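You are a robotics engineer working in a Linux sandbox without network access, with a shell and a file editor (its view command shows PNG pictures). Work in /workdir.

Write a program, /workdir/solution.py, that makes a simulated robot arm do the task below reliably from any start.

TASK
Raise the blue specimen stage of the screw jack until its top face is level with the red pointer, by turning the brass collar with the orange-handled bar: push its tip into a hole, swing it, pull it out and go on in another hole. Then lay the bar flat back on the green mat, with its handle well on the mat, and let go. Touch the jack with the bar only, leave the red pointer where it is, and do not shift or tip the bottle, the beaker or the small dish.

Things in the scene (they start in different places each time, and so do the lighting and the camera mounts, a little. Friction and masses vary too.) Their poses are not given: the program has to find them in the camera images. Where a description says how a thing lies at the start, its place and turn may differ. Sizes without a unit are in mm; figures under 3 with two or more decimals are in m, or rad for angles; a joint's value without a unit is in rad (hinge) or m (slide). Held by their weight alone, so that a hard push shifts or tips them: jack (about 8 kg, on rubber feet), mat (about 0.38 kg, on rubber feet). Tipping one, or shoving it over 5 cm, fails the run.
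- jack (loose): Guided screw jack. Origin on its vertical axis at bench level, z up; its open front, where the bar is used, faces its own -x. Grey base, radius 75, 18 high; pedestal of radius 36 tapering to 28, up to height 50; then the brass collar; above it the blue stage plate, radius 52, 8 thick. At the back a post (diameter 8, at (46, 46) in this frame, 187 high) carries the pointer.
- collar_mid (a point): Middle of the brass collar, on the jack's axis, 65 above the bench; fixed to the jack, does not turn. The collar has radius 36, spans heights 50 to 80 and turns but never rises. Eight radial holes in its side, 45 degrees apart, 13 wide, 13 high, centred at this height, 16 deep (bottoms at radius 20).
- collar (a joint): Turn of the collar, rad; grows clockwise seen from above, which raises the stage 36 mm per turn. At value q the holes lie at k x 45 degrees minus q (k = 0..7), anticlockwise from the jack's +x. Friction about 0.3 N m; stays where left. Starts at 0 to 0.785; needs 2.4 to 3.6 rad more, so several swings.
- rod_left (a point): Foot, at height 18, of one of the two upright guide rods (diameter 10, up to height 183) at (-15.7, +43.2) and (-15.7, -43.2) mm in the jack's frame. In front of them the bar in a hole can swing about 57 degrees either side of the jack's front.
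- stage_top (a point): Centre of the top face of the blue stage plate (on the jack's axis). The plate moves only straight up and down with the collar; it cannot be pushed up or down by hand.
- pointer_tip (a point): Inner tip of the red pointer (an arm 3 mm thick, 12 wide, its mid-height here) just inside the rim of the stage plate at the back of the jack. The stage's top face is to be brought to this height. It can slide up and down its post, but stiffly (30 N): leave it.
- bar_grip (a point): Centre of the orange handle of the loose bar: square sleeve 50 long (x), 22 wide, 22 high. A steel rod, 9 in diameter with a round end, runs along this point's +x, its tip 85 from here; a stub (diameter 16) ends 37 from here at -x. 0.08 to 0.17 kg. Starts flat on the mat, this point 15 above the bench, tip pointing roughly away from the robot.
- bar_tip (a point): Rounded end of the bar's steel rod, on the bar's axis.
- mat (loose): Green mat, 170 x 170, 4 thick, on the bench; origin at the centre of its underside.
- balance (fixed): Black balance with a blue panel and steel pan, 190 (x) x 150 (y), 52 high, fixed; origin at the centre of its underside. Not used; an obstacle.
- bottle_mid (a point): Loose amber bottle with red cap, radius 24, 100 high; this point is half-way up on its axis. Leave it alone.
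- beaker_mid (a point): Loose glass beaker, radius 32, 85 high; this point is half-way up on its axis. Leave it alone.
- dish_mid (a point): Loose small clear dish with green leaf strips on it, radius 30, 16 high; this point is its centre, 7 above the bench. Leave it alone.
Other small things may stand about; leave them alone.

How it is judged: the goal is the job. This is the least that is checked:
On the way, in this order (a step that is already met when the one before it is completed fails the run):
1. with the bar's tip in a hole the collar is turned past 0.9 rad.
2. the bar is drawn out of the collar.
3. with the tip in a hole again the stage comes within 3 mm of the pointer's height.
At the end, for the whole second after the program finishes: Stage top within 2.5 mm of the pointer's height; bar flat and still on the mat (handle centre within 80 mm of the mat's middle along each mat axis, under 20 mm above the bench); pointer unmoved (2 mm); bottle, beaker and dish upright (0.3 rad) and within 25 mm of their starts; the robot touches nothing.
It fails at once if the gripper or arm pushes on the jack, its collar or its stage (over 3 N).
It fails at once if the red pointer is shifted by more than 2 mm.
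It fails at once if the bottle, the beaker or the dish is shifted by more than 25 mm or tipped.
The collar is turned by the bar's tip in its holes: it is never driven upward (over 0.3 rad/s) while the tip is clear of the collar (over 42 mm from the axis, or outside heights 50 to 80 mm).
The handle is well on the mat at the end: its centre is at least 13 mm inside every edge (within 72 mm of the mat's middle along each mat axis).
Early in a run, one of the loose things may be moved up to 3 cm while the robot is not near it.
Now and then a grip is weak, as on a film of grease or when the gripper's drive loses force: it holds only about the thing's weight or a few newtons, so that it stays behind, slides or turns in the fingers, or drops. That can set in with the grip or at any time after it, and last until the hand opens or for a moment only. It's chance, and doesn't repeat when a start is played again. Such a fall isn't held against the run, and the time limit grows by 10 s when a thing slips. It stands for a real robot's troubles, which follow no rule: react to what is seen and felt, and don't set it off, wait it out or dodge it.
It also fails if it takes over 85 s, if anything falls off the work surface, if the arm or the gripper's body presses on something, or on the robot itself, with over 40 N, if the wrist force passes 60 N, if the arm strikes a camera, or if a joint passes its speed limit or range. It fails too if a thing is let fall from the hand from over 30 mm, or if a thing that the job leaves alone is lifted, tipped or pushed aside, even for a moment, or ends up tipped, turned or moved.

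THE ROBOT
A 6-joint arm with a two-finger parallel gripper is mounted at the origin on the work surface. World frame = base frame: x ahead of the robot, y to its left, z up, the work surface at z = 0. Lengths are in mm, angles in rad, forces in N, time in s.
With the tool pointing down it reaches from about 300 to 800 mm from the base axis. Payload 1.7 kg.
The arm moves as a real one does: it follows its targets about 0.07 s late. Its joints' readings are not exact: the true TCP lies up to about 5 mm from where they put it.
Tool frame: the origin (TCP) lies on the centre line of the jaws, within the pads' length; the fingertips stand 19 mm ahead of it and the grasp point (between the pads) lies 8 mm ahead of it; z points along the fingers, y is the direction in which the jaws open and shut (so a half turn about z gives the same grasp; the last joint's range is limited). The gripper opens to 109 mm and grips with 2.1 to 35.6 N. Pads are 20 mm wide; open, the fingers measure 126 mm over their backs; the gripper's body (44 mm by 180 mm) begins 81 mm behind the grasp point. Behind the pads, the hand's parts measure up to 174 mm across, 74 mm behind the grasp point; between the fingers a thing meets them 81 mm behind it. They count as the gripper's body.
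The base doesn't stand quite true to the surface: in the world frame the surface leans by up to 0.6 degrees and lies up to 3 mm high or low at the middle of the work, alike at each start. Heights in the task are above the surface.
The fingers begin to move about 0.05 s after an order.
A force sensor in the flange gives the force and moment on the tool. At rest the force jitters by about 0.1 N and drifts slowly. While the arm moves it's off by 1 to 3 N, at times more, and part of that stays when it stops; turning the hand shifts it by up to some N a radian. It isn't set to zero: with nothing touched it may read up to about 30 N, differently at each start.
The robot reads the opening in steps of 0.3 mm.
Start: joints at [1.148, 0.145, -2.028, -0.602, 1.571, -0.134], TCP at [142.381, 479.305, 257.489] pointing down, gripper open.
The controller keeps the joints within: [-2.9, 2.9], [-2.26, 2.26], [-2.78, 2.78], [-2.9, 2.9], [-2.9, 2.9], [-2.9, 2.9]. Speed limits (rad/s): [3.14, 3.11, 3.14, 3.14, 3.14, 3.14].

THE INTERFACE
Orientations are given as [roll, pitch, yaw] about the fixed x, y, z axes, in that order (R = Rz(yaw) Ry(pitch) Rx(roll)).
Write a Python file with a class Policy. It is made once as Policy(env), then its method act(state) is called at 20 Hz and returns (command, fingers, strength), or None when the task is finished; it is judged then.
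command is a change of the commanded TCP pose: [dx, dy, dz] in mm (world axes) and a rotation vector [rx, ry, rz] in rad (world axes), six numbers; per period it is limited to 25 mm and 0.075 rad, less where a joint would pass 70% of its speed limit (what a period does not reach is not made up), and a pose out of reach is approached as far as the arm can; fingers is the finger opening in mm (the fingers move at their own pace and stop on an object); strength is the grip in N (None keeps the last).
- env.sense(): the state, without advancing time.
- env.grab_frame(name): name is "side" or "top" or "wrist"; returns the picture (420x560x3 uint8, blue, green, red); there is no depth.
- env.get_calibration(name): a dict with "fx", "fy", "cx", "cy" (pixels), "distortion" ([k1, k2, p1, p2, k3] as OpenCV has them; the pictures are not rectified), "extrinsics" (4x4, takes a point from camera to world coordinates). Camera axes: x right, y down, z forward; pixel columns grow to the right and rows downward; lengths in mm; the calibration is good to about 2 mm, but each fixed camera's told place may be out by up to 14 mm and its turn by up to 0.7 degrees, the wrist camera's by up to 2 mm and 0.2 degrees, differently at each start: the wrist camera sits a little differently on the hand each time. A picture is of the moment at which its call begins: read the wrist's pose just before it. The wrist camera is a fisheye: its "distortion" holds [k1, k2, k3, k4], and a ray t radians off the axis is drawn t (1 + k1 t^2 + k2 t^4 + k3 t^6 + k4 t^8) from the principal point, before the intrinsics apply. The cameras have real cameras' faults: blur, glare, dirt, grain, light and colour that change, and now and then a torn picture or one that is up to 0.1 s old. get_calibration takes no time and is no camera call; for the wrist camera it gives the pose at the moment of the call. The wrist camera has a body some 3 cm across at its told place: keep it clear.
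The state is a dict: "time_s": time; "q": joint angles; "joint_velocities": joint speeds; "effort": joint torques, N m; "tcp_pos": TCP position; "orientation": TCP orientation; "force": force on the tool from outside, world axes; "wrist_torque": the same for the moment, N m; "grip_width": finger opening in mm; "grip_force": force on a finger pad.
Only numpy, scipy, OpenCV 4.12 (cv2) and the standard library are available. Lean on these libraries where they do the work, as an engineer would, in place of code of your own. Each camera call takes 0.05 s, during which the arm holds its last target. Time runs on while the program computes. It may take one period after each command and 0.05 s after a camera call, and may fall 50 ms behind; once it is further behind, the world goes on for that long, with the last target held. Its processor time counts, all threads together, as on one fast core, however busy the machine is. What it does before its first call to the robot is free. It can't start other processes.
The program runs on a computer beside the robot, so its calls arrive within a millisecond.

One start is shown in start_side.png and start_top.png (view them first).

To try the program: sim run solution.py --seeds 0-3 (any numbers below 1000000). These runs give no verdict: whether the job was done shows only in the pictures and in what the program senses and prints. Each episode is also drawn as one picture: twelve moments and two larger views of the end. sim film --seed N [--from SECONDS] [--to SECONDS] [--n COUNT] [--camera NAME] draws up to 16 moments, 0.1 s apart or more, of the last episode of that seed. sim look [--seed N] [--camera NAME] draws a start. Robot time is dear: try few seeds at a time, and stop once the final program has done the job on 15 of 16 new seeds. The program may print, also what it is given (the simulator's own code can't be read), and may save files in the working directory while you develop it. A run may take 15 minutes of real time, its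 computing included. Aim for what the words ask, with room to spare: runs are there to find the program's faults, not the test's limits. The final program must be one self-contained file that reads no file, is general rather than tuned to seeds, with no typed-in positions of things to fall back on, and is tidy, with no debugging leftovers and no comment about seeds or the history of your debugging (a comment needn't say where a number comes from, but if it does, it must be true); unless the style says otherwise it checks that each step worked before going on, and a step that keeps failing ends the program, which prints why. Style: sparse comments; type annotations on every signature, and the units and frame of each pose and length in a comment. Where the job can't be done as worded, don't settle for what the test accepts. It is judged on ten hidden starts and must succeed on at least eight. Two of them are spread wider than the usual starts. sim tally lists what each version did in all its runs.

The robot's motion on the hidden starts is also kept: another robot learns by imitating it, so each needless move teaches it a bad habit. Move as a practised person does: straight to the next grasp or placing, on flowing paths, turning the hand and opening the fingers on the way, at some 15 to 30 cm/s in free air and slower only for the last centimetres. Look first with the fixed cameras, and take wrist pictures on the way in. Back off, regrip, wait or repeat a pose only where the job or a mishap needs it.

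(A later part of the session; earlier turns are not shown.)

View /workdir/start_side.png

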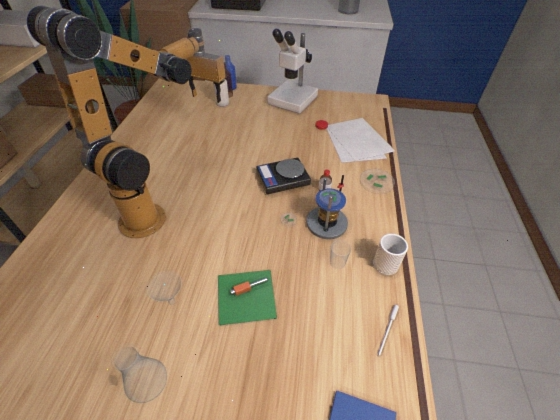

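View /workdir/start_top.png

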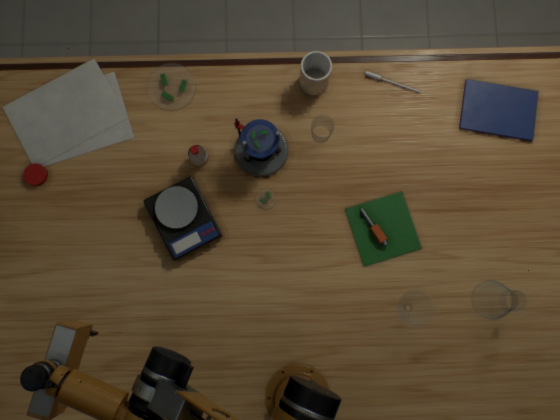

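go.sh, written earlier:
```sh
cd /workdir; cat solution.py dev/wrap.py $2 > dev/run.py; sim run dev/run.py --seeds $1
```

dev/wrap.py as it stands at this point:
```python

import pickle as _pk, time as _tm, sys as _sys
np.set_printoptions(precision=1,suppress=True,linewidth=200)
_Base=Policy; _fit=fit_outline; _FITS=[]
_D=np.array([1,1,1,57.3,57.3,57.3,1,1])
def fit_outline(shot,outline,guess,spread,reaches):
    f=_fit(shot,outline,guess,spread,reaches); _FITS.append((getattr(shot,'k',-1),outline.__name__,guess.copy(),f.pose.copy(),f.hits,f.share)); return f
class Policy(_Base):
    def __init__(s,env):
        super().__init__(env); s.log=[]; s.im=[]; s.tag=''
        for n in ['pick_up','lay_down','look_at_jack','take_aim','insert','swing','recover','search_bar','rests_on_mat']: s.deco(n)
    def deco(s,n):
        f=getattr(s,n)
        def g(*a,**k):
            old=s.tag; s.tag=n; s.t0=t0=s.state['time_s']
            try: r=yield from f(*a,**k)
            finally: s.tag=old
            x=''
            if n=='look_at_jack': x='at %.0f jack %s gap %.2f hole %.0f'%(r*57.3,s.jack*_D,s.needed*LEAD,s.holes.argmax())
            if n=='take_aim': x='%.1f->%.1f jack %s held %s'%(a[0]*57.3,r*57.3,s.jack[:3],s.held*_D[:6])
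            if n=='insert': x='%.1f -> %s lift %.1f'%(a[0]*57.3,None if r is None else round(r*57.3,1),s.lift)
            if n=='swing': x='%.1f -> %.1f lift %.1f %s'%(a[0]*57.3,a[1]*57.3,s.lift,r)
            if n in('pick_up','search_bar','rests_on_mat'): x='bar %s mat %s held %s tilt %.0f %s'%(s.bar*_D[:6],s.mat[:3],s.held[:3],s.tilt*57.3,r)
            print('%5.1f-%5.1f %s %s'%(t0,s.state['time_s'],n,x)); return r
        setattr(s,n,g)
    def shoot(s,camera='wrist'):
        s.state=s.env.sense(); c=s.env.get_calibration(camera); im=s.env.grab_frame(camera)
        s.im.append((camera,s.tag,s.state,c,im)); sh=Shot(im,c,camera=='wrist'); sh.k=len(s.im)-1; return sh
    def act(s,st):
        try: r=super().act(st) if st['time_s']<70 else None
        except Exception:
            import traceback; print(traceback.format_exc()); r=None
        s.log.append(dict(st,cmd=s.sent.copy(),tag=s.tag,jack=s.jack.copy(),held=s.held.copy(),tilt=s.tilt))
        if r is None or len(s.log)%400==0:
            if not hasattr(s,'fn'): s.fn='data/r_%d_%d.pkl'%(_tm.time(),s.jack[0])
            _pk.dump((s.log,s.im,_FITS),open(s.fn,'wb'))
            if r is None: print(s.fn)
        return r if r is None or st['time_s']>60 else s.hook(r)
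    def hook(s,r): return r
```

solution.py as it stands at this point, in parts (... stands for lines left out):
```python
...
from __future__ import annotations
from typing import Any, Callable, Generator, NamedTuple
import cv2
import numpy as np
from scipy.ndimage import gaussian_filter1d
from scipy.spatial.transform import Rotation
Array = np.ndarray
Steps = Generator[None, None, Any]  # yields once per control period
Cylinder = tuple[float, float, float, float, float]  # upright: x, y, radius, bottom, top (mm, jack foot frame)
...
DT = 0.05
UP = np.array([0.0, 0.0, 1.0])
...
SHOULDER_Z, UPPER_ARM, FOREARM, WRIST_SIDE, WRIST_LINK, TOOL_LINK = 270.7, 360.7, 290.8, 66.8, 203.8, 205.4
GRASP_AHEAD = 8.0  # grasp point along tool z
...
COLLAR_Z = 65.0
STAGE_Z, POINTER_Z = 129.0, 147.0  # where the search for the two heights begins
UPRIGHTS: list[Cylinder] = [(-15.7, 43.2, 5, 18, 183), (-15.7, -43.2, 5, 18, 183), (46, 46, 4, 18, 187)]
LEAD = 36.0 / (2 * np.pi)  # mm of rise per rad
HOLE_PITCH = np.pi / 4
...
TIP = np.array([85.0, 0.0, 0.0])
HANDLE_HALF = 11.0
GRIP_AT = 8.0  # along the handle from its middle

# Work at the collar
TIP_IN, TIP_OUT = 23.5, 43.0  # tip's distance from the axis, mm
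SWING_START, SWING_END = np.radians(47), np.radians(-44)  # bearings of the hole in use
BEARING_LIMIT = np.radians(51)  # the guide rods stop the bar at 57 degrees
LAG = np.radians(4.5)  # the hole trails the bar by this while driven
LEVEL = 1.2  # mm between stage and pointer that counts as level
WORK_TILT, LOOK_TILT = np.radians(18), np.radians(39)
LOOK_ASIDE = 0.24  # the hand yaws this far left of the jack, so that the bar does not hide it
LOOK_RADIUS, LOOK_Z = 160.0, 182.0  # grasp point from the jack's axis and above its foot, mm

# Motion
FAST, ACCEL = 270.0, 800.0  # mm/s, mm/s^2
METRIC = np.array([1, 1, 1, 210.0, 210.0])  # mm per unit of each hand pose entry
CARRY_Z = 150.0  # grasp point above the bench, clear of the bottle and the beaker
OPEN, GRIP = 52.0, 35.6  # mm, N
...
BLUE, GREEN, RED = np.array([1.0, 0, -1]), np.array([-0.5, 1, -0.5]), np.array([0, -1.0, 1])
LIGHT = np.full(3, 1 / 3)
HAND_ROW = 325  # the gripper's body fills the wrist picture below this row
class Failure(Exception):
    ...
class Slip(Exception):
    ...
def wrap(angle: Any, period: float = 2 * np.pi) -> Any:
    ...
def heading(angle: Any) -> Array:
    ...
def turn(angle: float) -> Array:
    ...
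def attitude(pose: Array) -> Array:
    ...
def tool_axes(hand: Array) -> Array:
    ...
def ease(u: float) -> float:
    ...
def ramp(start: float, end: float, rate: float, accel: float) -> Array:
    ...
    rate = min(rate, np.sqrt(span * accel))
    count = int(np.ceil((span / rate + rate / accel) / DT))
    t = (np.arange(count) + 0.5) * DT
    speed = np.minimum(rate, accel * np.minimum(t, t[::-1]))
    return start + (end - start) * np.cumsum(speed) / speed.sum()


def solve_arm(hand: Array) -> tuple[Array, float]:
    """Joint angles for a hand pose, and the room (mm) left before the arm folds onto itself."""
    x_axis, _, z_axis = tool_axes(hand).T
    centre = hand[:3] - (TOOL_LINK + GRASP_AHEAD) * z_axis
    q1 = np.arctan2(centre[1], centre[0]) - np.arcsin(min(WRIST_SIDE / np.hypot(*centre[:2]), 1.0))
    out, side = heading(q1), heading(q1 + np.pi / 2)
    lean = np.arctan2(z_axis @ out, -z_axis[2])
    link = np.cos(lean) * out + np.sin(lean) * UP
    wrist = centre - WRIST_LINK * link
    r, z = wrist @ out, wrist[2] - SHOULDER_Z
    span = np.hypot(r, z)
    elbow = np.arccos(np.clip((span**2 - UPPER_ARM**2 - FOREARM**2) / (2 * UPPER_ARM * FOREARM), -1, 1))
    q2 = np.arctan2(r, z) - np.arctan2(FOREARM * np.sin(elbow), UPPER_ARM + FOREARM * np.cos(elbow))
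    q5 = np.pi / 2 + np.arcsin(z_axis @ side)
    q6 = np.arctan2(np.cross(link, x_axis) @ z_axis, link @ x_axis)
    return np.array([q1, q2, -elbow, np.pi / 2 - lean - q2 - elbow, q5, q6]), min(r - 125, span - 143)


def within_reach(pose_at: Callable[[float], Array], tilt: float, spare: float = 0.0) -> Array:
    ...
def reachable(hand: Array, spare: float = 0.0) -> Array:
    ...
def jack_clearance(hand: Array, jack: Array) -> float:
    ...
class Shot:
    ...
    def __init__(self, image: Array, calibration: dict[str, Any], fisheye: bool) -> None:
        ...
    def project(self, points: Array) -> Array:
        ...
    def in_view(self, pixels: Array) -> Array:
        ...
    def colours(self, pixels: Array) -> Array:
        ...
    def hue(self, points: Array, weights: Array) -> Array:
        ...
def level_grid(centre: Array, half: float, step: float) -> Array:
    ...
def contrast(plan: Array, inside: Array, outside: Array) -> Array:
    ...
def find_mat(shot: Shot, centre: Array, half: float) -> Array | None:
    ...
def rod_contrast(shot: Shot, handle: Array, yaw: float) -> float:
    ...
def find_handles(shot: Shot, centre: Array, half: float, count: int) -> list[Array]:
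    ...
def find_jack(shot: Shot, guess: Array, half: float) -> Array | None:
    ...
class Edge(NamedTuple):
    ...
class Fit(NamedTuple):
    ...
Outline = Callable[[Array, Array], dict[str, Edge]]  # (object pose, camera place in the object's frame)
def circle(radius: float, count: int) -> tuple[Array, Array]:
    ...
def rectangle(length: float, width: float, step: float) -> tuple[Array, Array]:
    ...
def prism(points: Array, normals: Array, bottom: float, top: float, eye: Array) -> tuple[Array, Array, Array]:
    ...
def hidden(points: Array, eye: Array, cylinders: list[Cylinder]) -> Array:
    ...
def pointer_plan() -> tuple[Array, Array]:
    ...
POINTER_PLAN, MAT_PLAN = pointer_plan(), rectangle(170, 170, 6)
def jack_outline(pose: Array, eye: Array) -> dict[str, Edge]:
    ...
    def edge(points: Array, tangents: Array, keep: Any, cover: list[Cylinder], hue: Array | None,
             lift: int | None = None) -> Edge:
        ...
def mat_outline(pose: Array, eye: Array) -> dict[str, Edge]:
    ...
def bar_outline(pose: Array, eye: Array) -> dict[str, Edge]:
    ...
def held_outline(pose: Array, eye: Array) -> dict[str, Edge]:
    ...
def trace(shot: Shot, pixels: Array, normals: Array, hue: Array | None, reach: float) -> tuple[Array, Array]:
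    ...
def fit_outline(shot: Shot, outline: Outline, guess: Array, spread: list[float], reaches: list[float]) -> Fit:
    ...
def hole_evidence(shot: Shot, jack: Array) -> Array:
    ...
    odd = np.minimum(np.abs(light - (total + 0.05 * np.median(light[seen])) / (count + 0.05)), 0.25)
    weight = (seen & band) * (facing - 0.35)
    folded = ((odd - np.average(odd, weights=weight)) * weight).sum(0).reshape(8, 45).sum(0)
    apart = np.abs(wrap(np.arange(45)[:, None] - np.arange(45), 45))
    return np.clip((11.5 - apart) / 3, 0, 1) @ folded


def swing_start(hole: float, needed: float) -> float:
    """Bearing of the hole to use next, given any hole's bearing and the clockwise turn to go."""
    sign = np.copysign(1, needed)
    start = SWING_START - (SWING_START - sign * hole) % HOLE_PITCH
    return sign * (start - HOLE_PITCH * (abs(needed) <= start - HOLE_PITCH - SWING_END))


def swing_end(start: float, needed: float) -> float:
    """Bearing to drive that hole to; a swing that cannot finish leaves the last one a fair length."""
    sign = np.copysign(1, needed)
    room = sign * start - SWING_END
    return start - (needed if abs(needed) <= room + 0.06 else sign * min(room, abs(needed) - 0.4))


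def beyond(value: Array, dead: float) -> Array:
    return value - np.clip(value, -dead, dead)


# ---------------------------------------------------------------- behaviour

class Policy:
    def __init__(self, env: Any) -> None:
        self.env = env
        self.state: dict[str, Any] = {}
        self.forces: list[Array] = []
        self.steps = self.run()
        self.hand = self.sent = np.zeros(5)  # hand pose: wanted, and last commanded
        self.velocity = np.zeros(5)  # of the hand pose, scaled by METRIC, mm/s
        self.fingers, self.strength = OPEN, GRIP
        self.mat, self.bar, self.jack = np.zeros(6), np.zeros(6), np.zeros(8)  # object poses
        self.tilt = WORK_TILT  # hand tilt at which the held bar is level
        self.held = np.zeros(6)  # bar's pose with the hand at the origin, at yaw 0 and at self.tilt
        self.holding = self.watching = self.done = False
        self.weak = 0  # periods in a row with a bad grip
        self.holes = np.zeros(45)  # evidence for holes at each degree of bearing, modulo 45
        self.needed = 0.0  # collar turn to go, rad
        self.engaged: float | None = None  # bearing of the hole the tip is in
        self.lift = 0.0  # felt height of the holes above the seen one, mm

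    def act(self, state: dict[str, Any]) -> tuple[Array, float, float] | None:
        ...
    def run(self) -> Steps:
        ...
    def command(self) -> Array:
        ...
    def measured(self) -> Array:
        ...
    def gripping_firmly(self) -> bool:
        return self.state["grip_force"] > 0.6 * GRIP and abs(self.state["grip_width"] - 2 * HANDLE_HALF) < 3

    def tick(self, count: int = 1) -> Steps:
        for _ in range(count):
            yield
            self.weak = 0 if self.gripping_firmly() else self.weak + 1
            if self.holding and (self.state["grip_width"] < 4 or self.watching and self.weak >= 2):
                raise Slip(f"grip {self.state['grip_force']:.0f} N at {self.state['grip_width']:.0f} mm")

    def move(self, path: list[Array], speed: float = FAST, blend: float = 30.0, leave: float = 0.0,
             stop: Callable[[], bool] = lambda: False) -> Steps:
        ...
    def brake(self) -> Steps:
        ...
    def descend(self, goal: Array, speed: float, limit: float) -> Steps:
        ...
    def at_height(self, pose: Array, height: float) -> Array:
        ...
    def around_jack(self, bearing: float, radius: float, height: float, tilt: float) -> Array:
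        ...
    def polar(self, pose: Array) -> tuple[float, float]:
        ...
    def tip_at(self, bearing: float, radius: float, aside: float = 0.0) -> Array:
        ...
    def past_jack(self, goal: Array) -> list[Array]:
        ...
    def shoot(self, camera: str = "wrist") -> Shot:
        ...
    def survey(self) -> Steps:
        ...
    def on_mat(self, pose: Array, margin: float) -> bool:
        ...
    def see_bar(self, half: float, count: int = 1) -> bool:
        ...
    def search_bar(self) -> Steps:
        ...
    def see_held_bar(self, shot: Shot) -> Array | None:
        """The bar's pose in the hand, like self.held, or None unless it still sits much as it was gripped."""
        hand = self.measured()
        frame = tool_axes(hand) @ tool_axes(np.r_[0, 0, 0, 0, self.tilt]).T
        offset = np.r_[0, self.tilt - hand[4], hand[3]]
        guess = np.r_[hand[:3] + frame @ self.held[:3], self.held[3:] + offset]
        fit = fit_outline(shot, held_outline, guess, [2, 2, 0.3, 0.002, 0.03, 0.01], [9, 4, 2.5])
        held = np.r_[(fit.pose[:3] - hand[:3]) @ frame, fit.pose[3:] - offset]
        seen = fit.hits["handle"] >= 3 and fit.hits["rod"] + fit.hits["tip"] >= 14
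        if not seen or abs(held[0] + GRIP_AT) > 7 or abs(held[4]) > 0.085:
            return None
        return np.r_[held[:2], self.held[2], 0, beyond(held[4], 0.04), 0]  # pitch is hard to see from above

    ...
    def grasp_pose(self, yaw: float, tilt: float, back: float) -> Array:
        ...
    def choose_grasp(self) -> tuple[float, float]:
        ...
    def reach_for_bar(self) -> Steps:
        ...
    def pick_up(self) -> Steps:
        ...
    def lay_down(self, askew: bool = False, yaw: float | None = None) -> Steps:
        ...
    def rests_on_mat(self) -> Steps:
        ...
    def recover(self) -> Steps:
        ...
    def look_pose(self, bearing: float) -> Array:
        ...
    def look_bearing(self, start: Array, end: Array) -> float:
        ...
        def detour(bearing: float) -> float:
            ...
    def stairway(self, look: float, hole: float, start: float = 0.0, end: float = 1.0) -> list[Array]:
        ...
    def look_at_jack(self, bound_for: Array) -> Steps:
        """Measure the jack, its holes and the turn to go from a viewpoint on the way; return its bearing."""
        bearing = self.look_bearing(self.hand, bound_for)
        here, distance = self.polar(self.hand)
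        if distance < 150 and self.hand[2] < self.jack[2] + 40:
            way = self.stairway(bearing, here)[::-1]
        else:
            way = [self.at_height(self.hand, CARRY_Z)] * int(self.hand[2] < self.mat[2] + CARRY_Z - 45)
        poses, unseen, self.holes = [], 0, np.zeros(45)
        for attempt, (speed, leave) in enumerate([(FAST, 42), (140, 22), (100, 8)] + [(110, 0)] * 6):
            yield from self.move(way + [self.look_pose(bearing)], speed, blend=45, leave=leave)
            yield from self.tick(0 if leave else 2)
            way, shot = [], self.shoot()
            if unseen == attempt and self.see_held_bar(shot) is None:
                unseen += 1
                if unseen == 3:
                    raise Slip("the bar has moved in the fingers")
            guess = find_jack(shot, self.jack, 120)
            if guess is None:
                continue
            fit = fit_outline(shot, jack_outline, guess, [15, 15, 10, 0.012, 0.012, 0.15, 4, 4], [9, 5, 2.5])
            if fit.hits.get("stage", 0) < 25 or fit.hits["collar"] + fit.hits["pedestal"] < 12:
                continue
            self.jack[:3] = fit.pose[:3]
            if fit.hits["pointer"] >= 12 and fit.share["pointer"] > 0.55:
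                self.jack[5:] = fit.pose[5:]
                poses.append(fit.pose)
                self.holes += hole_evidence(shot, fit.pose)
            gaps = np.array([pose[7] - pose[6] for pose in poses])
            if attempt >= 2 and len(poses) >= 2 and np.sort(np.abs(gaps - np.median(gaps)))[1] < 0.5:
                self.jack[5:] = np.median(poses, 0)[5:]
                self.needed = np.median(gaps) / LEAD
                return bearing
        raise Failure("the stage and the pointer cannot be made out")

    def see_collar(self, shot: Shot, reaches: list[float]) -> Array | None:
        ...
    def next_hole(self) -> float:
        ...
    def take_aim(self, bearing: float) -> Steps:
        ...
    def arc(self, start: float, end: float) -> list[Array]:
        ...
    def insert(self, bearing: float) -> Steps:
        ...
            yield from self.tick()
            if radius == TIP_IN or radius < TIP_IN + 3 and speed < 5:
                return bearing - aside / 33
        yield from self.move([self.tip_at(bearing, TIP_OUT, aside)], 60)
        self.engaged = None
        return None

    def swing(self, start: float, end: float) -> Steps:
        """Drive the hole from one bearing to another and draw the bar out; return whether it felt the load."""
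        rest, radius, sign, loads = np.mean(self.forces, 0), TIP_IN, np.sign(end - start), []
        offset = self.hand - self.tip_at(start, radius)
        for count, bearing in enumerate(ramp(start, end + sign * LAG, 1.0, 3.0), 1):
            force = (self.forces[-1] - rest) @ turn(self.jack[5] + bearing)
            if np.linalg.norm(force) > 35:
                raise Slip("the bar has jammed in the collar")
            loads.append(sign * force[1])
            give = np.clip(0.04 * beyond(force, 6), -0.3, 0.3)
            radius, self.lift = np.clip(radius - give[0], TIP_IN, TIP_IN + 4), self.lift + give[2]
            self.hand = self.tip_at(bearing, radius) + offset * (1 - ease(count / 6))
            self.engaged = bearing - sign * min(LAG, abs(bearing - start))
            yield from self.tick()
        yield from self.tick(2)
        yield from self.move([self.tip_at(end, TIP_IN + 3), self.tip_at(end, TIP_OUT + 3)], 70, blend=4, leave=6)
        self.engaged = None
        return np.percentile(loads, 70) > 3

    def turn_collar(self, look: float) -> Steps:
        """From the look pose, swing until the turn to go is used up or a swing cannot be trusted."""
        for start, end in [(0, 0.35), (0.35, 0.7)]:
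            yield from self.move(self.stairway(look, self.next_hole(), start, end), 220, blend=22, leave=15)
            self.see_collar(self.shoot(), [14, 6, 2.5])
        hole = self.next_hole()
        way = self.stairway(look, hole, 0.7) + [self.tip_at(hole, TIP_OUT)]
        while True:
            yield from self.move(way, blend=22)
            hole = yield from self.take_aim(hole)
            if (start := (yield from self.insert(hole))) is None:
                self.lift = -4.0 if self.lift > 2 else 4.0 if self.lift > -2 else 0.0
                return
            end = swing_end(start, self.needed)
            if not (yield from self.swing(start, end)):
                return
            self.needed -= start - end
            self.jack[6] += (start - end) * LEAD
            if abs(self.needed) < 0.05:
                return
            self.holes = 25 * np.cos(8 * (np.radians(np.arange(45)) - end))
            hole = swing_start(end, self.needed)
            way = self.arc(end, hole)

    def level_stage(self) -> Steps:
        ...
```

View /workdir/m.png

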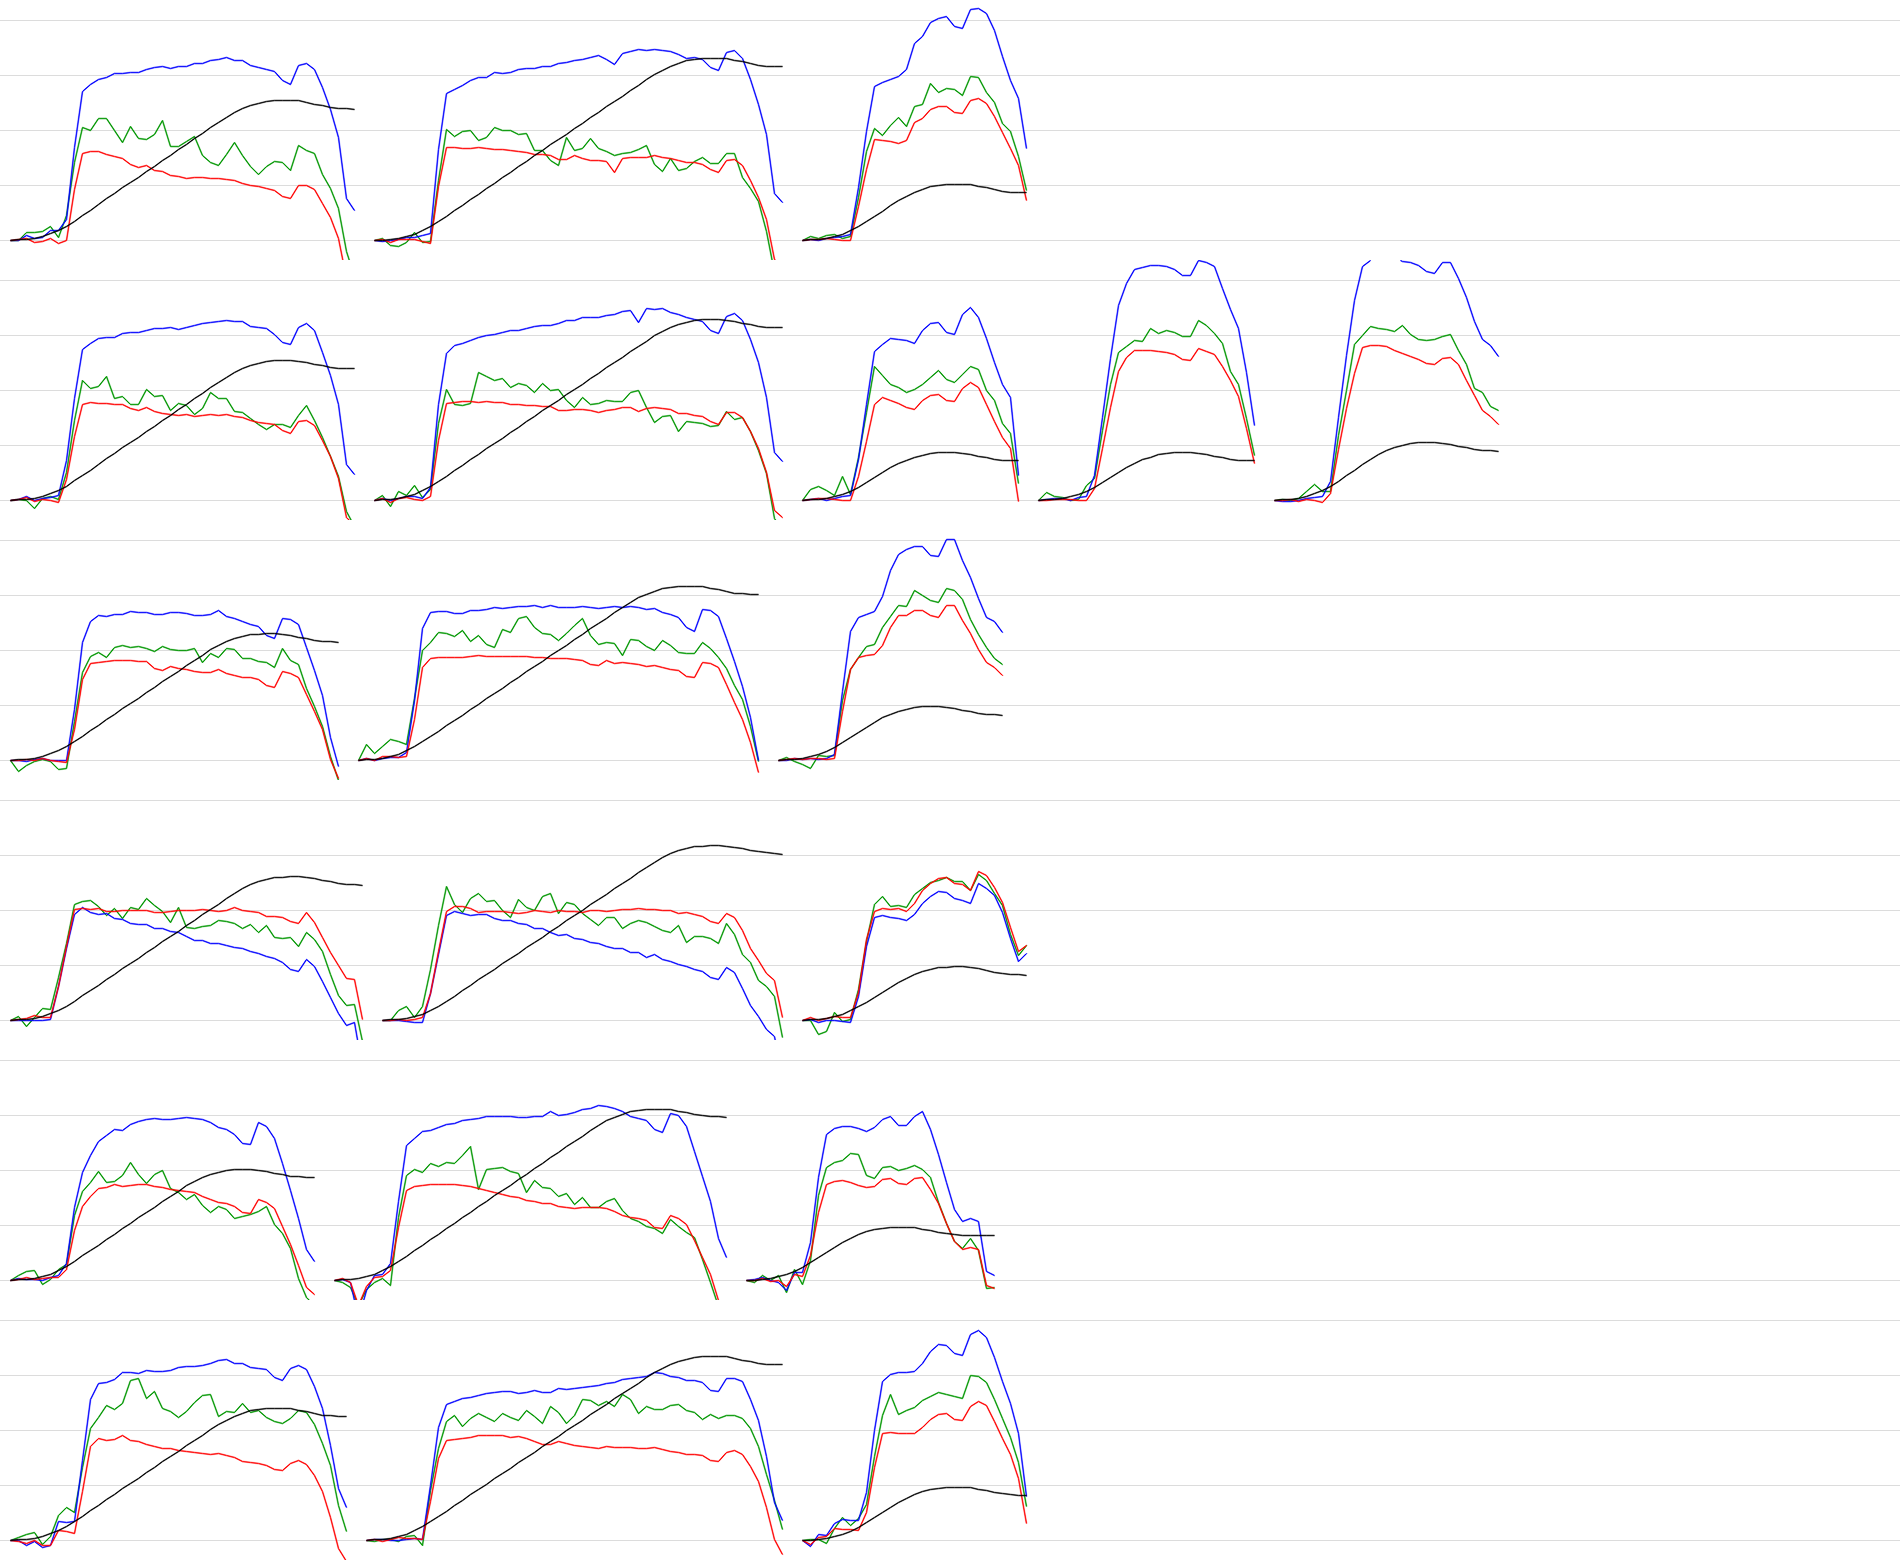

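```bash
cd /workdir; python3 - <<'E'
s=open('solution.py').read()
def rep(a,b,n=1):
    global s
    assert s.count(a)>=1,a
    s=s.replace(a,b)
def between(a,b,new):
    global s
    i=s.index(a); j=s.index(b,i) if b else len(s); s=s[:i]+new+s[j:]
between("def ramp(","def solve_arm","")
between("LAG = np","WORK_TILT,",'''LAG, PRY_LAG = np.radians(6.5), np.radians(2.5)  # the driven hole trails the bar; more per mm of pried grip
# The pointer overhangs the plate, which meets its underside at a gap of 1.5 mm and would lift it from there.
LEAST_GAP, LEVEL_GAP = 0.8, 2.0  # stage top below the pointer's middle, mm: never driven past, and counts as level
''')
between("def swing_start","def beyond",'''def swing_start(hole: float, needed: float) -> float:
    """Bearing of the hole to use next, given any hole's bearing and the clockwise turn to go."""
    start = SWING_START - (SWING_START - hole) % HOLE_PITCH
    return start - HOLE_PITCH * (needed <= start - HOLE_PITCH - SWING_END)


def swing_end(start: float, needed: float) -> float:
    """Bearing to drive that hole to; a swing that cannot finish leaves the last one a fair length."""
    room = start - SWING_END
    return start - (min(needed, room + 0.03) if needed <= room + 0.1 else min(room, needed - 0.55))


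''')
rep('''and abs(self.state["grip_width"] - 2 * HANDLE_HALF) < 3''','''and -3 < self.state["grip_width"] - 2 * HANDLE_HALF < 7''')
rep("[2, 2, 0.3, 0.002, 0.03, 0.01]","[2, 2, 0.3, 0.002, 0.03, 0.04]")
rep("beyond(held[4], 0.04), 0]","beyond(held[4], 0.04), held[5]]")
rep("self.needed = np.median(gaps) / LEAD","self.needed = (np.median(gaps) - LEAST_GAP) / LEAD")
between("    def swing(","    def turn_collar",'''    def swing(self, start: float, end: float, last: bool) -> Steps:
        """Drive the hole clockwise from start to end, or until the stage is felt to meet the pointer; draw out.

        Returns the bearing the hole was left at, or None if the collar's load was never felt.
        """
        rest_force, rest_moment = np.mean(self.forces, 0), np.asarray(self.state["wrist_torque"])
        bearing, rate, radius, lag, loads = start, 0.0, TIP_IN, LAG, [0.0]
        offset = self.hand - self.tip_at(start, radius)
        while (to_go := bearing + lag - end) > 0.003:
            axes = turn(self.jack[5] + bearing)
            force, moment = (self.forces[-1] - rest_force) @ axes, (self.state["wrist_torque"] - rest_moment) @ axes
            if np.linalg.norm(force) > 35:
                raise Slip("the bar has jammed in the collar")
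            loads.append(-moment[0] - moment[2])  # N m; about 3 with the collar turning
            usual = np.median(loads[-9:-3]) if len(loads) > 9 else 0.0
            if last and to_go < 0.33 and min(loads[-9:]) > 0.8 * usual > 1 and loads[-1] > 1.12 * usual:
                end, self.touched = bearing + lag + 2 * rate * DT, True
                break
            rate = min(1.0, rate + 3 * DT, np.sqrt((1.0 if last else 5.0) * to_go), to_go / DT)
            bearing -= rate * DT
            lag = max(lag, LAG + PRY_LAG * (self.state["grip_width"] - 2 * HANDLE_HALF))
            to_go = bearing + BEARING_LIMIT + 0.03
            give = np.clip(0.04 * beyond(force, 6), -0.3, 0.3)
            radius, self.lift = np.clip(radius - give[0], TIP_IN, TIP_IN + 4), self.lift + give[2]
            self.hand = self.tip_at(bearing, radius) + offset * (1 - ease(len(loads) / 7))
            self.engaged = min(bearing + LAG, start)
            yield from self.tick()
            end = max(end, lag - BEARING_LIMIT - 0.03)
        else:
            yield from self.tick(2)
        free = self.engaged = end - lag + LAG
        yield from self.move([self.tip_at(free, TIP_IN + 3), self.tip_at(free, TIP_OUT + 3)], 80, blend=4, leave=6)
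        self.engaged = None
        return end if np.percentile(loads, 75) > 1 else None

''')
rep("            to_go = bearing + BEARING_LIMIT + 0.03\n","")
between("        hole = self.next_hole()\n        way",None,'''        hole, swung = self.next_hole(), False
        way = self.stairway(look, hole, 0.7) + [self.tip_at(hole, TIP_OUT)]
        while True:
            yield from self.move(way, blend=22)
            aim = yield from self.take_aim(hole)
            if (start := (yield from self.insert(aim))) is None:
                self.lift = -4.0 if self.lift > 2 else 4.0 if self.lift > -2 else 0.0
                return False
            self.needed += swung * wrap(start - hole, HOLE_PITCH)
            end = swing_end(start, self.needed)
            last = start - end > self.needed - 0.1
            if (end := (yield from self.swing(start, end, last))) is None:
                return False
            self.needed -= start - end
            self.jack[6] += (start - end) * LEAD
            if self.touched or self.needed < 0.15:
                return True
            self.holes = 25 * np.cos(8 * (np.radians(np.arange(45)) - end))
            hole, swung = swing_start(end, self.needed), True
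            way = self.arc(end, hole)

    def level_stage(self) -> Steps:
        """Measure, turn the collar, and measure again on the way to the mat."""
        finished = False
        for _ in range(5):
            collar = self.around_jack(SWING_START / 2, 120, COLLAR_Z, 0)
            look = yield from self.look_at_jack(self.mat if finished else collar)
            if self.needed * LEAD + LEAST_GAP < LEVEL_GAP + 0.5 * self.touched:
                self.done = True
                return
            self.touched = False
            finished = yield from self.turn_collar(look)
        raise Failure("the stage does not come level with the pointer")
''')
rep('"""From the look pose, swing until the turn to go is used up or a swing cannot be trusted."""','"""From the look pose, swing until the stage is up (True) or a swing cannot be trusted (False)."""')
rep("        self.weak = 0 ","        self.touched = False  # the stage was felt to meet the pointer\n        self.weak = 0 ")
open('solution.py','w').write(s)
w=open('dev/wrap.py').read()
w=w.replace("s.needed*LEAD,s.holes","s.needed*LEAD+LEAST_GAP,s.holes").replace("s.lift,r)\n            if n in","s.lift,(r and round(r*57.3,1),s.touched,round(s.state['grip_width'],1)))\n            if n in")
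open('dev/wrap.py','w').write(w)
E
cat > dev/h_pry.py <<'E'
_P=Policy
class Policy(_P):
    def hook(s,r): return r[0],r[1],min(r[2],24)
E
bash dev/go.sh 100-101; bash dev/go.sh 37 dev/h_pry.py
```

```text
seed 100: stopped at 0.00 s: the program stopped with an error, or used up its computing time (0.0 s)
  peaks (forces smoothed over 0.04 s; joint_speed as a share of its limit): {'wrist_N': 0.0, 'joint_speed': 0.0}
  printed:
    Traceback (most recent call last):
      File "/workdir/dev/run.py", line 554
        if self.holding and (self.state["grip_width"] < 4 or self.watching and self.weak >= 2):
    IndentationError: unexpected indent
seed 101: stopped at 0.00 s: the program stopped with an error, or used up its computing time (0.0 s)
  peaks (forces smoothed over 0.04 s; joint_speed as a share of its limit): {'wrist_N': 0.0, 'joint_speed': 0.0}
  printed:
    Traceback (most recent call last):
      File "/workdir/dev/run.py", line 554
        if self.holding and (self.state["grip_width"] < 4 or self.watching and self.weak >= 2):
    IndentationError: unexpected indent
2 run
seed 37: stopped at 0.00 s: the program stopped with an error, or used up its computing time (0.0 s)
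  peaks (forces smoothed over 0.04 s; joint_speed as a share of its limit): {'wrist_N': 0.0, 'joint_speed': 0.0}
  printed:
    Traceback (most recent call last):
      File "/workdir/dev/run.py", line 554
        if self.holding and (self.state["grip_width"] < 4 or self.watching and self.weak >= 2):
    IndentationError: unexpected indent
1 run
```

```bash
cd /workdir; python3 - <<'E'
s=open('solution.py').read()
s=s.replace("            self.touched = False  # the stage was felt to meet the pointer\n        self.weak = 0 if","            self.weak = 0 if")
open('solution.py','w').write(s)
E
sed -i 's/; sim run/; python3 -m py_compile dev\/run.py \&\& sim run/' dev/go.sh
bash dev/go.sh 100-101; bash dev/go.sh 37 dev/h_pry.py
```

```text
seed 100: ran (23.52 s, 0.12 s of it while the program computed)
  peaks (forces smoothed over 0.04 s; joint_speed as a share of its limit): {'wrist_N': 13.25, 'joint_speed': 0.47}
  printed:
      0.0-  5.6 pick_up bar [ 418.9 -206.6    5.7   -0.1   -0.    -4.7] mat [ 407.9 -263.3   -5.3] held [-8.  -0.  -7.7] tilt 18 None
      5.6-  7.5 look_at_jack at 40 jack [649.8  28.8  52.4   0.    0.  -15.3 133.8 149.5] gap 15.71 hole 1
      8.7-  8.8 take_aim 46.0->46.0 jack [647.4  26.3  57.6] held [-7.9  0.8 -7.7  0.   0.  -0.1]
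      8.8-  9.5 insert 46.0 -> 46.0 lift -0.7
      9.5- 12.1 swing 46.0 -> -44.0 lift -0.3 (np.float64(-44.0), False, 21.9)
     14.0- 14.1 take_aim 46.0->46.0 jack [647.4  26.4  57.6] held [-7.8  0.9 -7.7  0.   0.  -0.4]
     14.1- 14.7 insert 46.0 -> 46.0 lift -0.6
     14.7- 17.2 swing 46.0 -> -13.1 lift -0.6 (np.float64(-8.8), True, 21.9)
     17.2- 18.5 look_at_jack at 35 jack [649.1  27.2  54.9   0.    0.  -14.7 147.2 148.3] gap 1.24 hole 38
     18.5- 21.8 lay_down 
     21.8- 22.2 rests_on_mat bar [ 394.9 -269.5    7.3    0.     0.    33.1] mat [ 408.5 -262.9   -3.7] held [-7.8  0.9 -7.7] tilt 18 True
    data/r_1799218045_649.pkl
seed 101: ran (33.57 s, 0.17 s of it while the program computed)
  peaks (forces smoothed over 0.04 s; joint_speed as a share of its limit): {'wrist_N': 13.58, 'joint_speed': 0.55}
  printed:
      0.0-  5.9 pick_up bar [ 437.2 -368.9    7.2    0.1    0.     5.4] mat [ 480.9 -330.7   -3.8] held [-8.1 -0.  -7.3] tilt 18 None
    7.5 s: grip 19 N at 22 mm
      7.7- 11.4 lay_down 
      7.5- 11.4 recover 
     11.4- 12.9 pick_up bar [ 470.4 -340.3    6.9    0.2   -0.    46.6] mat [ 481.4 -331.3   -4.1] held [-8.5 -0.  -7.3] tilt 18 None
     12.9- 14.7 look_at_jack at 35 jack [ 662.  -119.1   57.8    0.     0.     3.5  127.7  147.1] gap 19.35 hole 33
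     15.9- 16.0 take_aim 32.0->32.0 jack [ 661.4 -119.9   58.2] held [-9.1  0.1 -7.3  0.   0.  -0.1]
     16.0- 16.7 insert 32.0 -> 32.0 lift -0.1
     16.7- 19.1 swing 32.0 -> -44.0 lift -0.1 (np.float64(-44.0), False, 21.9)
     21.0- 21.1 take_aim 46.0->47.0 jack [ 661.5 -119.8   57.7] held [-8.8 -0.1 -7.3  0.   0.  -0.2]
     21.1- 21.7 insert 47.0 -> 47.0 lift -0.1
     21.7- 24.2 swing 47.0 -> -32.0 lift -0.1 (np.float64(-32.0), False, 21.9)
     25.3- 25.4 take_aim 13.0->13.0 jack [ 661.6 -120.    57.1] held [-9.   0.1 -7.3  0.   0.  -0.4]
     25.4- 26.0 insert 13.0 -> 13.0 lift -0.1
     26.0- 28.0 swing 13.0 -> -18.5 lift -0.1 (np.float64(-14.9), True, 21.9)
     28.0- 29.3 look_at_jack at 25 jack [ 661.8 -119.1   57.5    0.     0.     4.1  145.   146.5] gap 1.55 hole 33
     29.3- 32.1 lay_down 
     32.1- 32.2 rests_on_mat bar [ 469.2 -340.2    6.9    0.2   -0.    40.8] mat [ 481.2 -331.2   -4.1] held [-9.   0.1 -7.3] tilt 18 True
    data/r_1799218046_661.pkl
seed 100 drawn, picture: /workdir/pics/film_18_100.png
seed 101 drawn, picture: /workdir/pics/film_18_101.png
2 run
seed 37: ran (25.9 s)
  peaks (forces smoothed over 0.04 s; joint_speed as a share of its limit): {'wrist_N': 12.18, 'joint_speed': 0.6}
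  printed:
      0.0-  3.8 pick_up bar [431.8 279.    8.2  -0.1   0.   -4.3] mat [406.  241.8  -2.8] held [-8.2 -0.  -7.7] tilt 18 None
      3.8-  6.0 look_at_jack at -55 jack [511.  -54.4  57.7   0.    0.    1.6 131.  147.5] gap 16.06 hole 8
      8.2-  8.2 take_aim 8.0->9.0 jack [511.  -51.   57.9] held [-7.9  1.1 -7.7  0.   0.  -0.4]
      8.2-  8.8 insert 9.0 -> 9.0 lift -0.0
      8.8- 10.8 swing 9.0 -> -44.0 lift -0.0 (np.float64(-44.0), False, 21.9)
     12.8- 12.8 take_aim 46.0->44.0 jack [510.2 -49.3  56.3] held [-7.7  1.  -7.7  0.   0.  -1.3]
     12.8- 13.4 insert 44.0 -> 44.0 lift -0.0
     13.4- 15.7 swing 44.0 -> -22.1 lift -0.0 (np.float64(-22.1), False, 21.9)
     16.9- 17.4 take_aim 22.9->19.0 jack [510.9 -50.   56.6] held [-7.8  0.9 -7.7  0.   0.  -1.3]
     17.4- 18.0 insert 19.0 -> 19.0 lift -0.0
     18.0- 19.9 swing 19.0 -> -8.6 lift -0.0 (np.float64(-3.1), True, 21.9)
     19.9- 21.1 look_at_jack at -55 jack [511.3 -54.9  56.7   0.    0.    1.8 145.8 146.4] gap 0.61 hole 39
     21.1- 24.1 lay_down 
     24.1- 24.6 rests_on_mat bar [394.9 251.2   8.3  -0.1   0.  -40.8] mat [406.  241.5  -2.7] held [-7.8  0.9 -7.7] tilt 18 True
    data/r_1799218093_510.pkl
seed 37 drawn, picture: /workdir/pics/film_19_37.png
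1 run
```

```bash
cd /workdir; sed -i 's/LEAST_GAP, LEVEL_GAP = 0.8, 2.0 /LEAST_GAP, LEVEL_GAP = 0.5, 1.8 /; s/LEVEL_GAP + 0.5 \* self.touched/LEVEL_GAP + 0.7 * self.touched/; s/needed <= room + 0.1 else/needed <= room + 0.14 else/; s/last = start - end > self.needed - 0.1$/last = start - end > self.needed - 0.15/; s/last and to_go < 0.33/last and to_go < 0.38/; s/min(room, needed - 0.55)/min(room, needed - 0.6)/' solution.py
mk(){ cat > dev/$1.py <<E
_P=Policy
class Policy(_P):
    ev=None
    def hook(s,r):
        t=s.state['time_s']
        if s.ev is None and s.holding and ($2): s.ev=t; print('inject',t)
        if s.ev is not None and t<s.ev+$4 and s.holding: return $3
        return r
E
}
mk h_hole "s.tag=='swing' and t>s.t0+1.2" "r[0],28,r[2]" 0.5
mk h_air "s.tag=='take_aim'" "r[0],28,r[2]" 0.5
mk h_weak "s.tag=='swing' and t>s.t0+1.2" "r[0],r[1],2.1" 30
cat > dev/h_miss.py <<'E'
_P=Policy
class Policy(_P):
    def __init__(s,env):
        super().__init__(env); f=s.take_aim; s.n=0
        def g(b):
            h=yield from f(b); s.n+=1
            if s.n==1: h+=-.35 if h>.3 else .35
            if s.n==2: s.lift+=5
            yield from s.move([s.tip_at(h,TIP_OUT)]); yield from s.tick(3)
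            return h
        s.take_aim=g
E
bash dev/go.sh 102 dev/h_hole.py; bash dev/go.sh 103 dev/h_miss.py; bash dev/go.sh 104 dev/h_weak.py
```

```text
seed 102: ran (42.47 s, 0.07 s of it while the program computed)
  peaks (forces smoothed over 0.04 s; joint_speed as a share of its limit): {'wrist_N': 14.59, 'joint_speed': 0.48}
  printed:
      0.0-  5.8 pick_up bar [ 333.6 -386.     5.1    0.    -0.    12.1] mat [ 364.5 -389.    -5.9] held [-8.2 -0.  -7.6] tilt 18 None
      5.8-  8.1 look_at_jack at 35 jack [629.9 -61.   54.3   0.    0.   -6.6 130.7 147.5] gap 16.81 hole 14
      9.6-  9.7 take_aim 14.0->14.0 jack [629.4 -63.8  55.6] held [-8.7  0.5 -7.6  0.   0.   0.2]
      9.7- 10.2 insert 14.0 -> 14.0 lift 0.0
    inject 11.5
    11.7 s: grip 0 N at 27 mm
     12.3- 13.8 search_bar bar [567.5  42.2  -6.4   0.2   6.9 -75.2] mat [ 364.5 -389.    -5.9] held [-8.7  0.5 -7.6] tilt 18 None
     11.7- 13.8 recover 
     17.5- 23.2 lay_down 
     13.8- 24.7 pick_up bar [ 358.7 -376.3    4.8    0.2    0.   -63.9] mat [ 363.5 -391.    -6.2] held [-7.6 -0.  -7.4] tilt 18 None
     24.7- 27.3 look_at_jack at 35 jack [629.1 -61.2  57.8   0.    0.   -6.2 134.1 145.9] gap 11.82 hole 5
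     29.1- 29.1 take_aim 5.0->5.0 jack [629.1 -64.4  56.2] held [-6.5  0.4 -7.4  0.   0.   0. ]
     29.1- 29.8 insert 5.0 -> 5.0 lift 0.0
     29.8- 31.8 swing 5.0 -> -44.0 lift 0.0 (np.float64(-44.0), False, 21.9)
     33.6- 33.7 take_aim 46.0->46.0 jack [628.6 -61.9  55.6] held [-7.2  0.2 -7.4  0.   0.   0.1]
     33.7- 34.3 insert 46.0 -> 46.0 lift 0.0
     34.3- 36.5 swing 46.0 -> -18.2 lift 0.0 (np.float64(-2.2), True, 21.9)
     36.5- 37.5 look_at_jack at 25 jack [629.  -61.8  58.    0.    0.   -6.4 144.  145.7] gap 1.65 hole 41
     37.5- 41.0 lay_down 
     41.0- 41.0 rests_on_mat bar [ 351.1 -396.9    5.2    0.1   -0.    33.9] mat [ 364.3 -388.3   -5.8] held [-7.2  0.2 -7.4] tilt 18 True
    data/r_1799218162_629.pkl
seed 102 drawn, picture: /workdir/pics/film_20_102.png
1 run
seed 103: ran (31.5 s)
  peaks (forces smoothed over 0.04 s; joint_speed as a share of its limit): {'wrist_N': 16.87, 'joint_speed': 0.47}
  printed:
      0.0-  3.7 pick_up bar [499.8 253.7   8.9   0.1   0.   42.4] mat [508.4 277.9  -2.1] held [-8.3 -0.  -7.5] tilt 18 None
      3.7-  6.2 look_at_jack at -55 jack [638.1 -23.5  57.7   0.    0.   11.7 129.8 144.3] gap 14.59 hole 6
      8.2-  8.2 take_aim 6.0->6.0 jack [638.7 -21.8  58.3] held [-7.6 -0.6 -7.5  0.   0.   0.2]
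      9.2- 11.2 insert 26.1 -> 13.6 lift -0.2
     11.2- 13.3 swing 13.6 -> -44.0 lift -0.2 (np.float64(-44.0), False, 21.9)
     15.2- 15.2 take_aim 46.0->47.0 jack [639.5 -20.5  57.2] held [-7.5 -0.3 -7.5  0.   0.  -0.5]
     15.6- 19.6 insert 47.0 -> 8.6 lift 0.8
     19.6- 21.6 swing 8.6 -> -44.0 lift 1.1 (np.float64(-44.0), False, 21.9)
     22.7- 22.8 take_aim 1.0->-1.0 jack [638.6 -22.1  58.6] held [-7.5 -0.5 -7.5  0.   0.  -0.3]
     23.2- 23.8 insert -1.0 -> -1.0 lift 0.8
     23.8- 26.1 swing -1.0 -> -37.3 lift 0.8 (np.float64(-37.3), False, 21.9)
     26.1- 27.0 look_at_jack at -55 jack [638.  -23.5  58.3   0.    0.   12.  142.9 144.5] gap 1.56 hole 7
     27.0- 30.1 lay_down 
     30.1- 30.1 rests_on_mat bar [495.  284.9   9.5   0.   -0.  -30.7] mat [507.3 277.9  -1.5] held [-7.5 -0.5 -7.5] tilt 18 True
    data/r_1799218221_639.pkl
seed 103 drawn, picture: /workdir/pics/film_21_103.png
1 run
seed 104: ran (37.17 s, 0.12 s of it while the program computed)
  peaks (forces smoothed over 0.04 s; joint_speed as a share of its limit): {'wrist_N': 11.34, 'joint_speed': 0.41}
  printed:
      0.0-  3.7 pick_up bar [471.5 295.7  10.5   0.    0.   23.6] mat [497.3 337.6  -0.5] held [-8.2 -0.  -7.3] tilt 18 None
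      3.7-  5.7 look_at_jack at -30 jack [617.8 -20.   58.3   0.    0.  -14.6 128.1 145.8] gap 17.71 hole 32
      7.7-  7.8 take_aim 31.0->30.0 jack [617.7 -17.8  58.2] held [-8.5  0.3 -7.3  0.   0.   0.1]
      7.8-  8.4 insert 30.0 -> 30.0 lift 0.0
    inject 9.65
    9.8 s: grip 2 N at 24 mm
     10.8- 15.3 lay_down 
      9.8- 15.3 recover 
     15.3- 17.3 pick_up bar [489.  350.   10.7  -0.1   0.  -47.2] mat [498.2 338.   -0.3] held [-8.  -0.  -7.4] tilt 18 None
    17.4 s: grip 2 N at 22 mm
     17.5- 18.8 lay_down 
     17.4- 18.8 recover 
     18.8- 20.2 pick_up bar [489.7 350.6  10.6  -0.1   0.  -47.6] mat [498.1 337.9  -0.4] held [-8.  -0.  -7.5] tilt 18 None
    20.4 s: grip 2 N at 22 mm
     20.4- 21.5 lay_down 
     20.4- 21.5 recover 
     21.5- 23.4 pick_up bar [489.6 350.9  10.8  -0.1   0.  -47.4] mat [498.2 338.   -0.2] held [-8.  -0.  -7.4] tilt 18 None
    23.4 s: grip 2 N at 22 mm
     23.6- 24.6 lay_down 
     23.4- 24.6 recover 
     24.6- 26.2 pick_up bar [489.5 351.   10.7  -0.2   0.  -47.6] mat [498.2 337.9  -0.3] held [-8.  -0.  -7.4] tilt 18 None
    26.4 s: grip 2 N at 22 mm
     26.4- 27.5 lay_down 
     26.4- 27.5 recover 
     27.5- 28.9 pick_up bar [489.3 351.2  10.7  -0.1   0.  -47.8] mat [498.2 337.9  -0.3] held [-7.9 -0.  -7.3] tilt 18 None
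    29.1 s: grip 2 N at 22 mm
     29.1- 30.2 lay_down 
     29.1- 30.2 recover 
     30.2- 31.6 pick_up bar [489.2 351.3  10.7  -0.1   0.  -47.9] mat [498.2 337.9  -0.3] held [-8.  -0.  -7.3] tilt 18 None
    31.8 s: grip 2 N at 22 mm
     31.9- 32.9 lay_down 
     31.8- 32.9 recover 
     32.9- 34.5 pick_up bar [489.1 351.4  10.7  -0.1   0.  -47.8] mat [498.2 337.9  -0.3] held [-8.  -0.  -7.4] tilt 18 None
    34.6 s: grip 2 N at 22 mm
     34.8- 35.8 lay_down 
     34.6- 35.8 recover 
    Stopped: the bar keeps slipping
    data/r_1799218270_617.pkl
seed 104 drawn, picture: /workdir/pics/film_22_104.png
1 run
```

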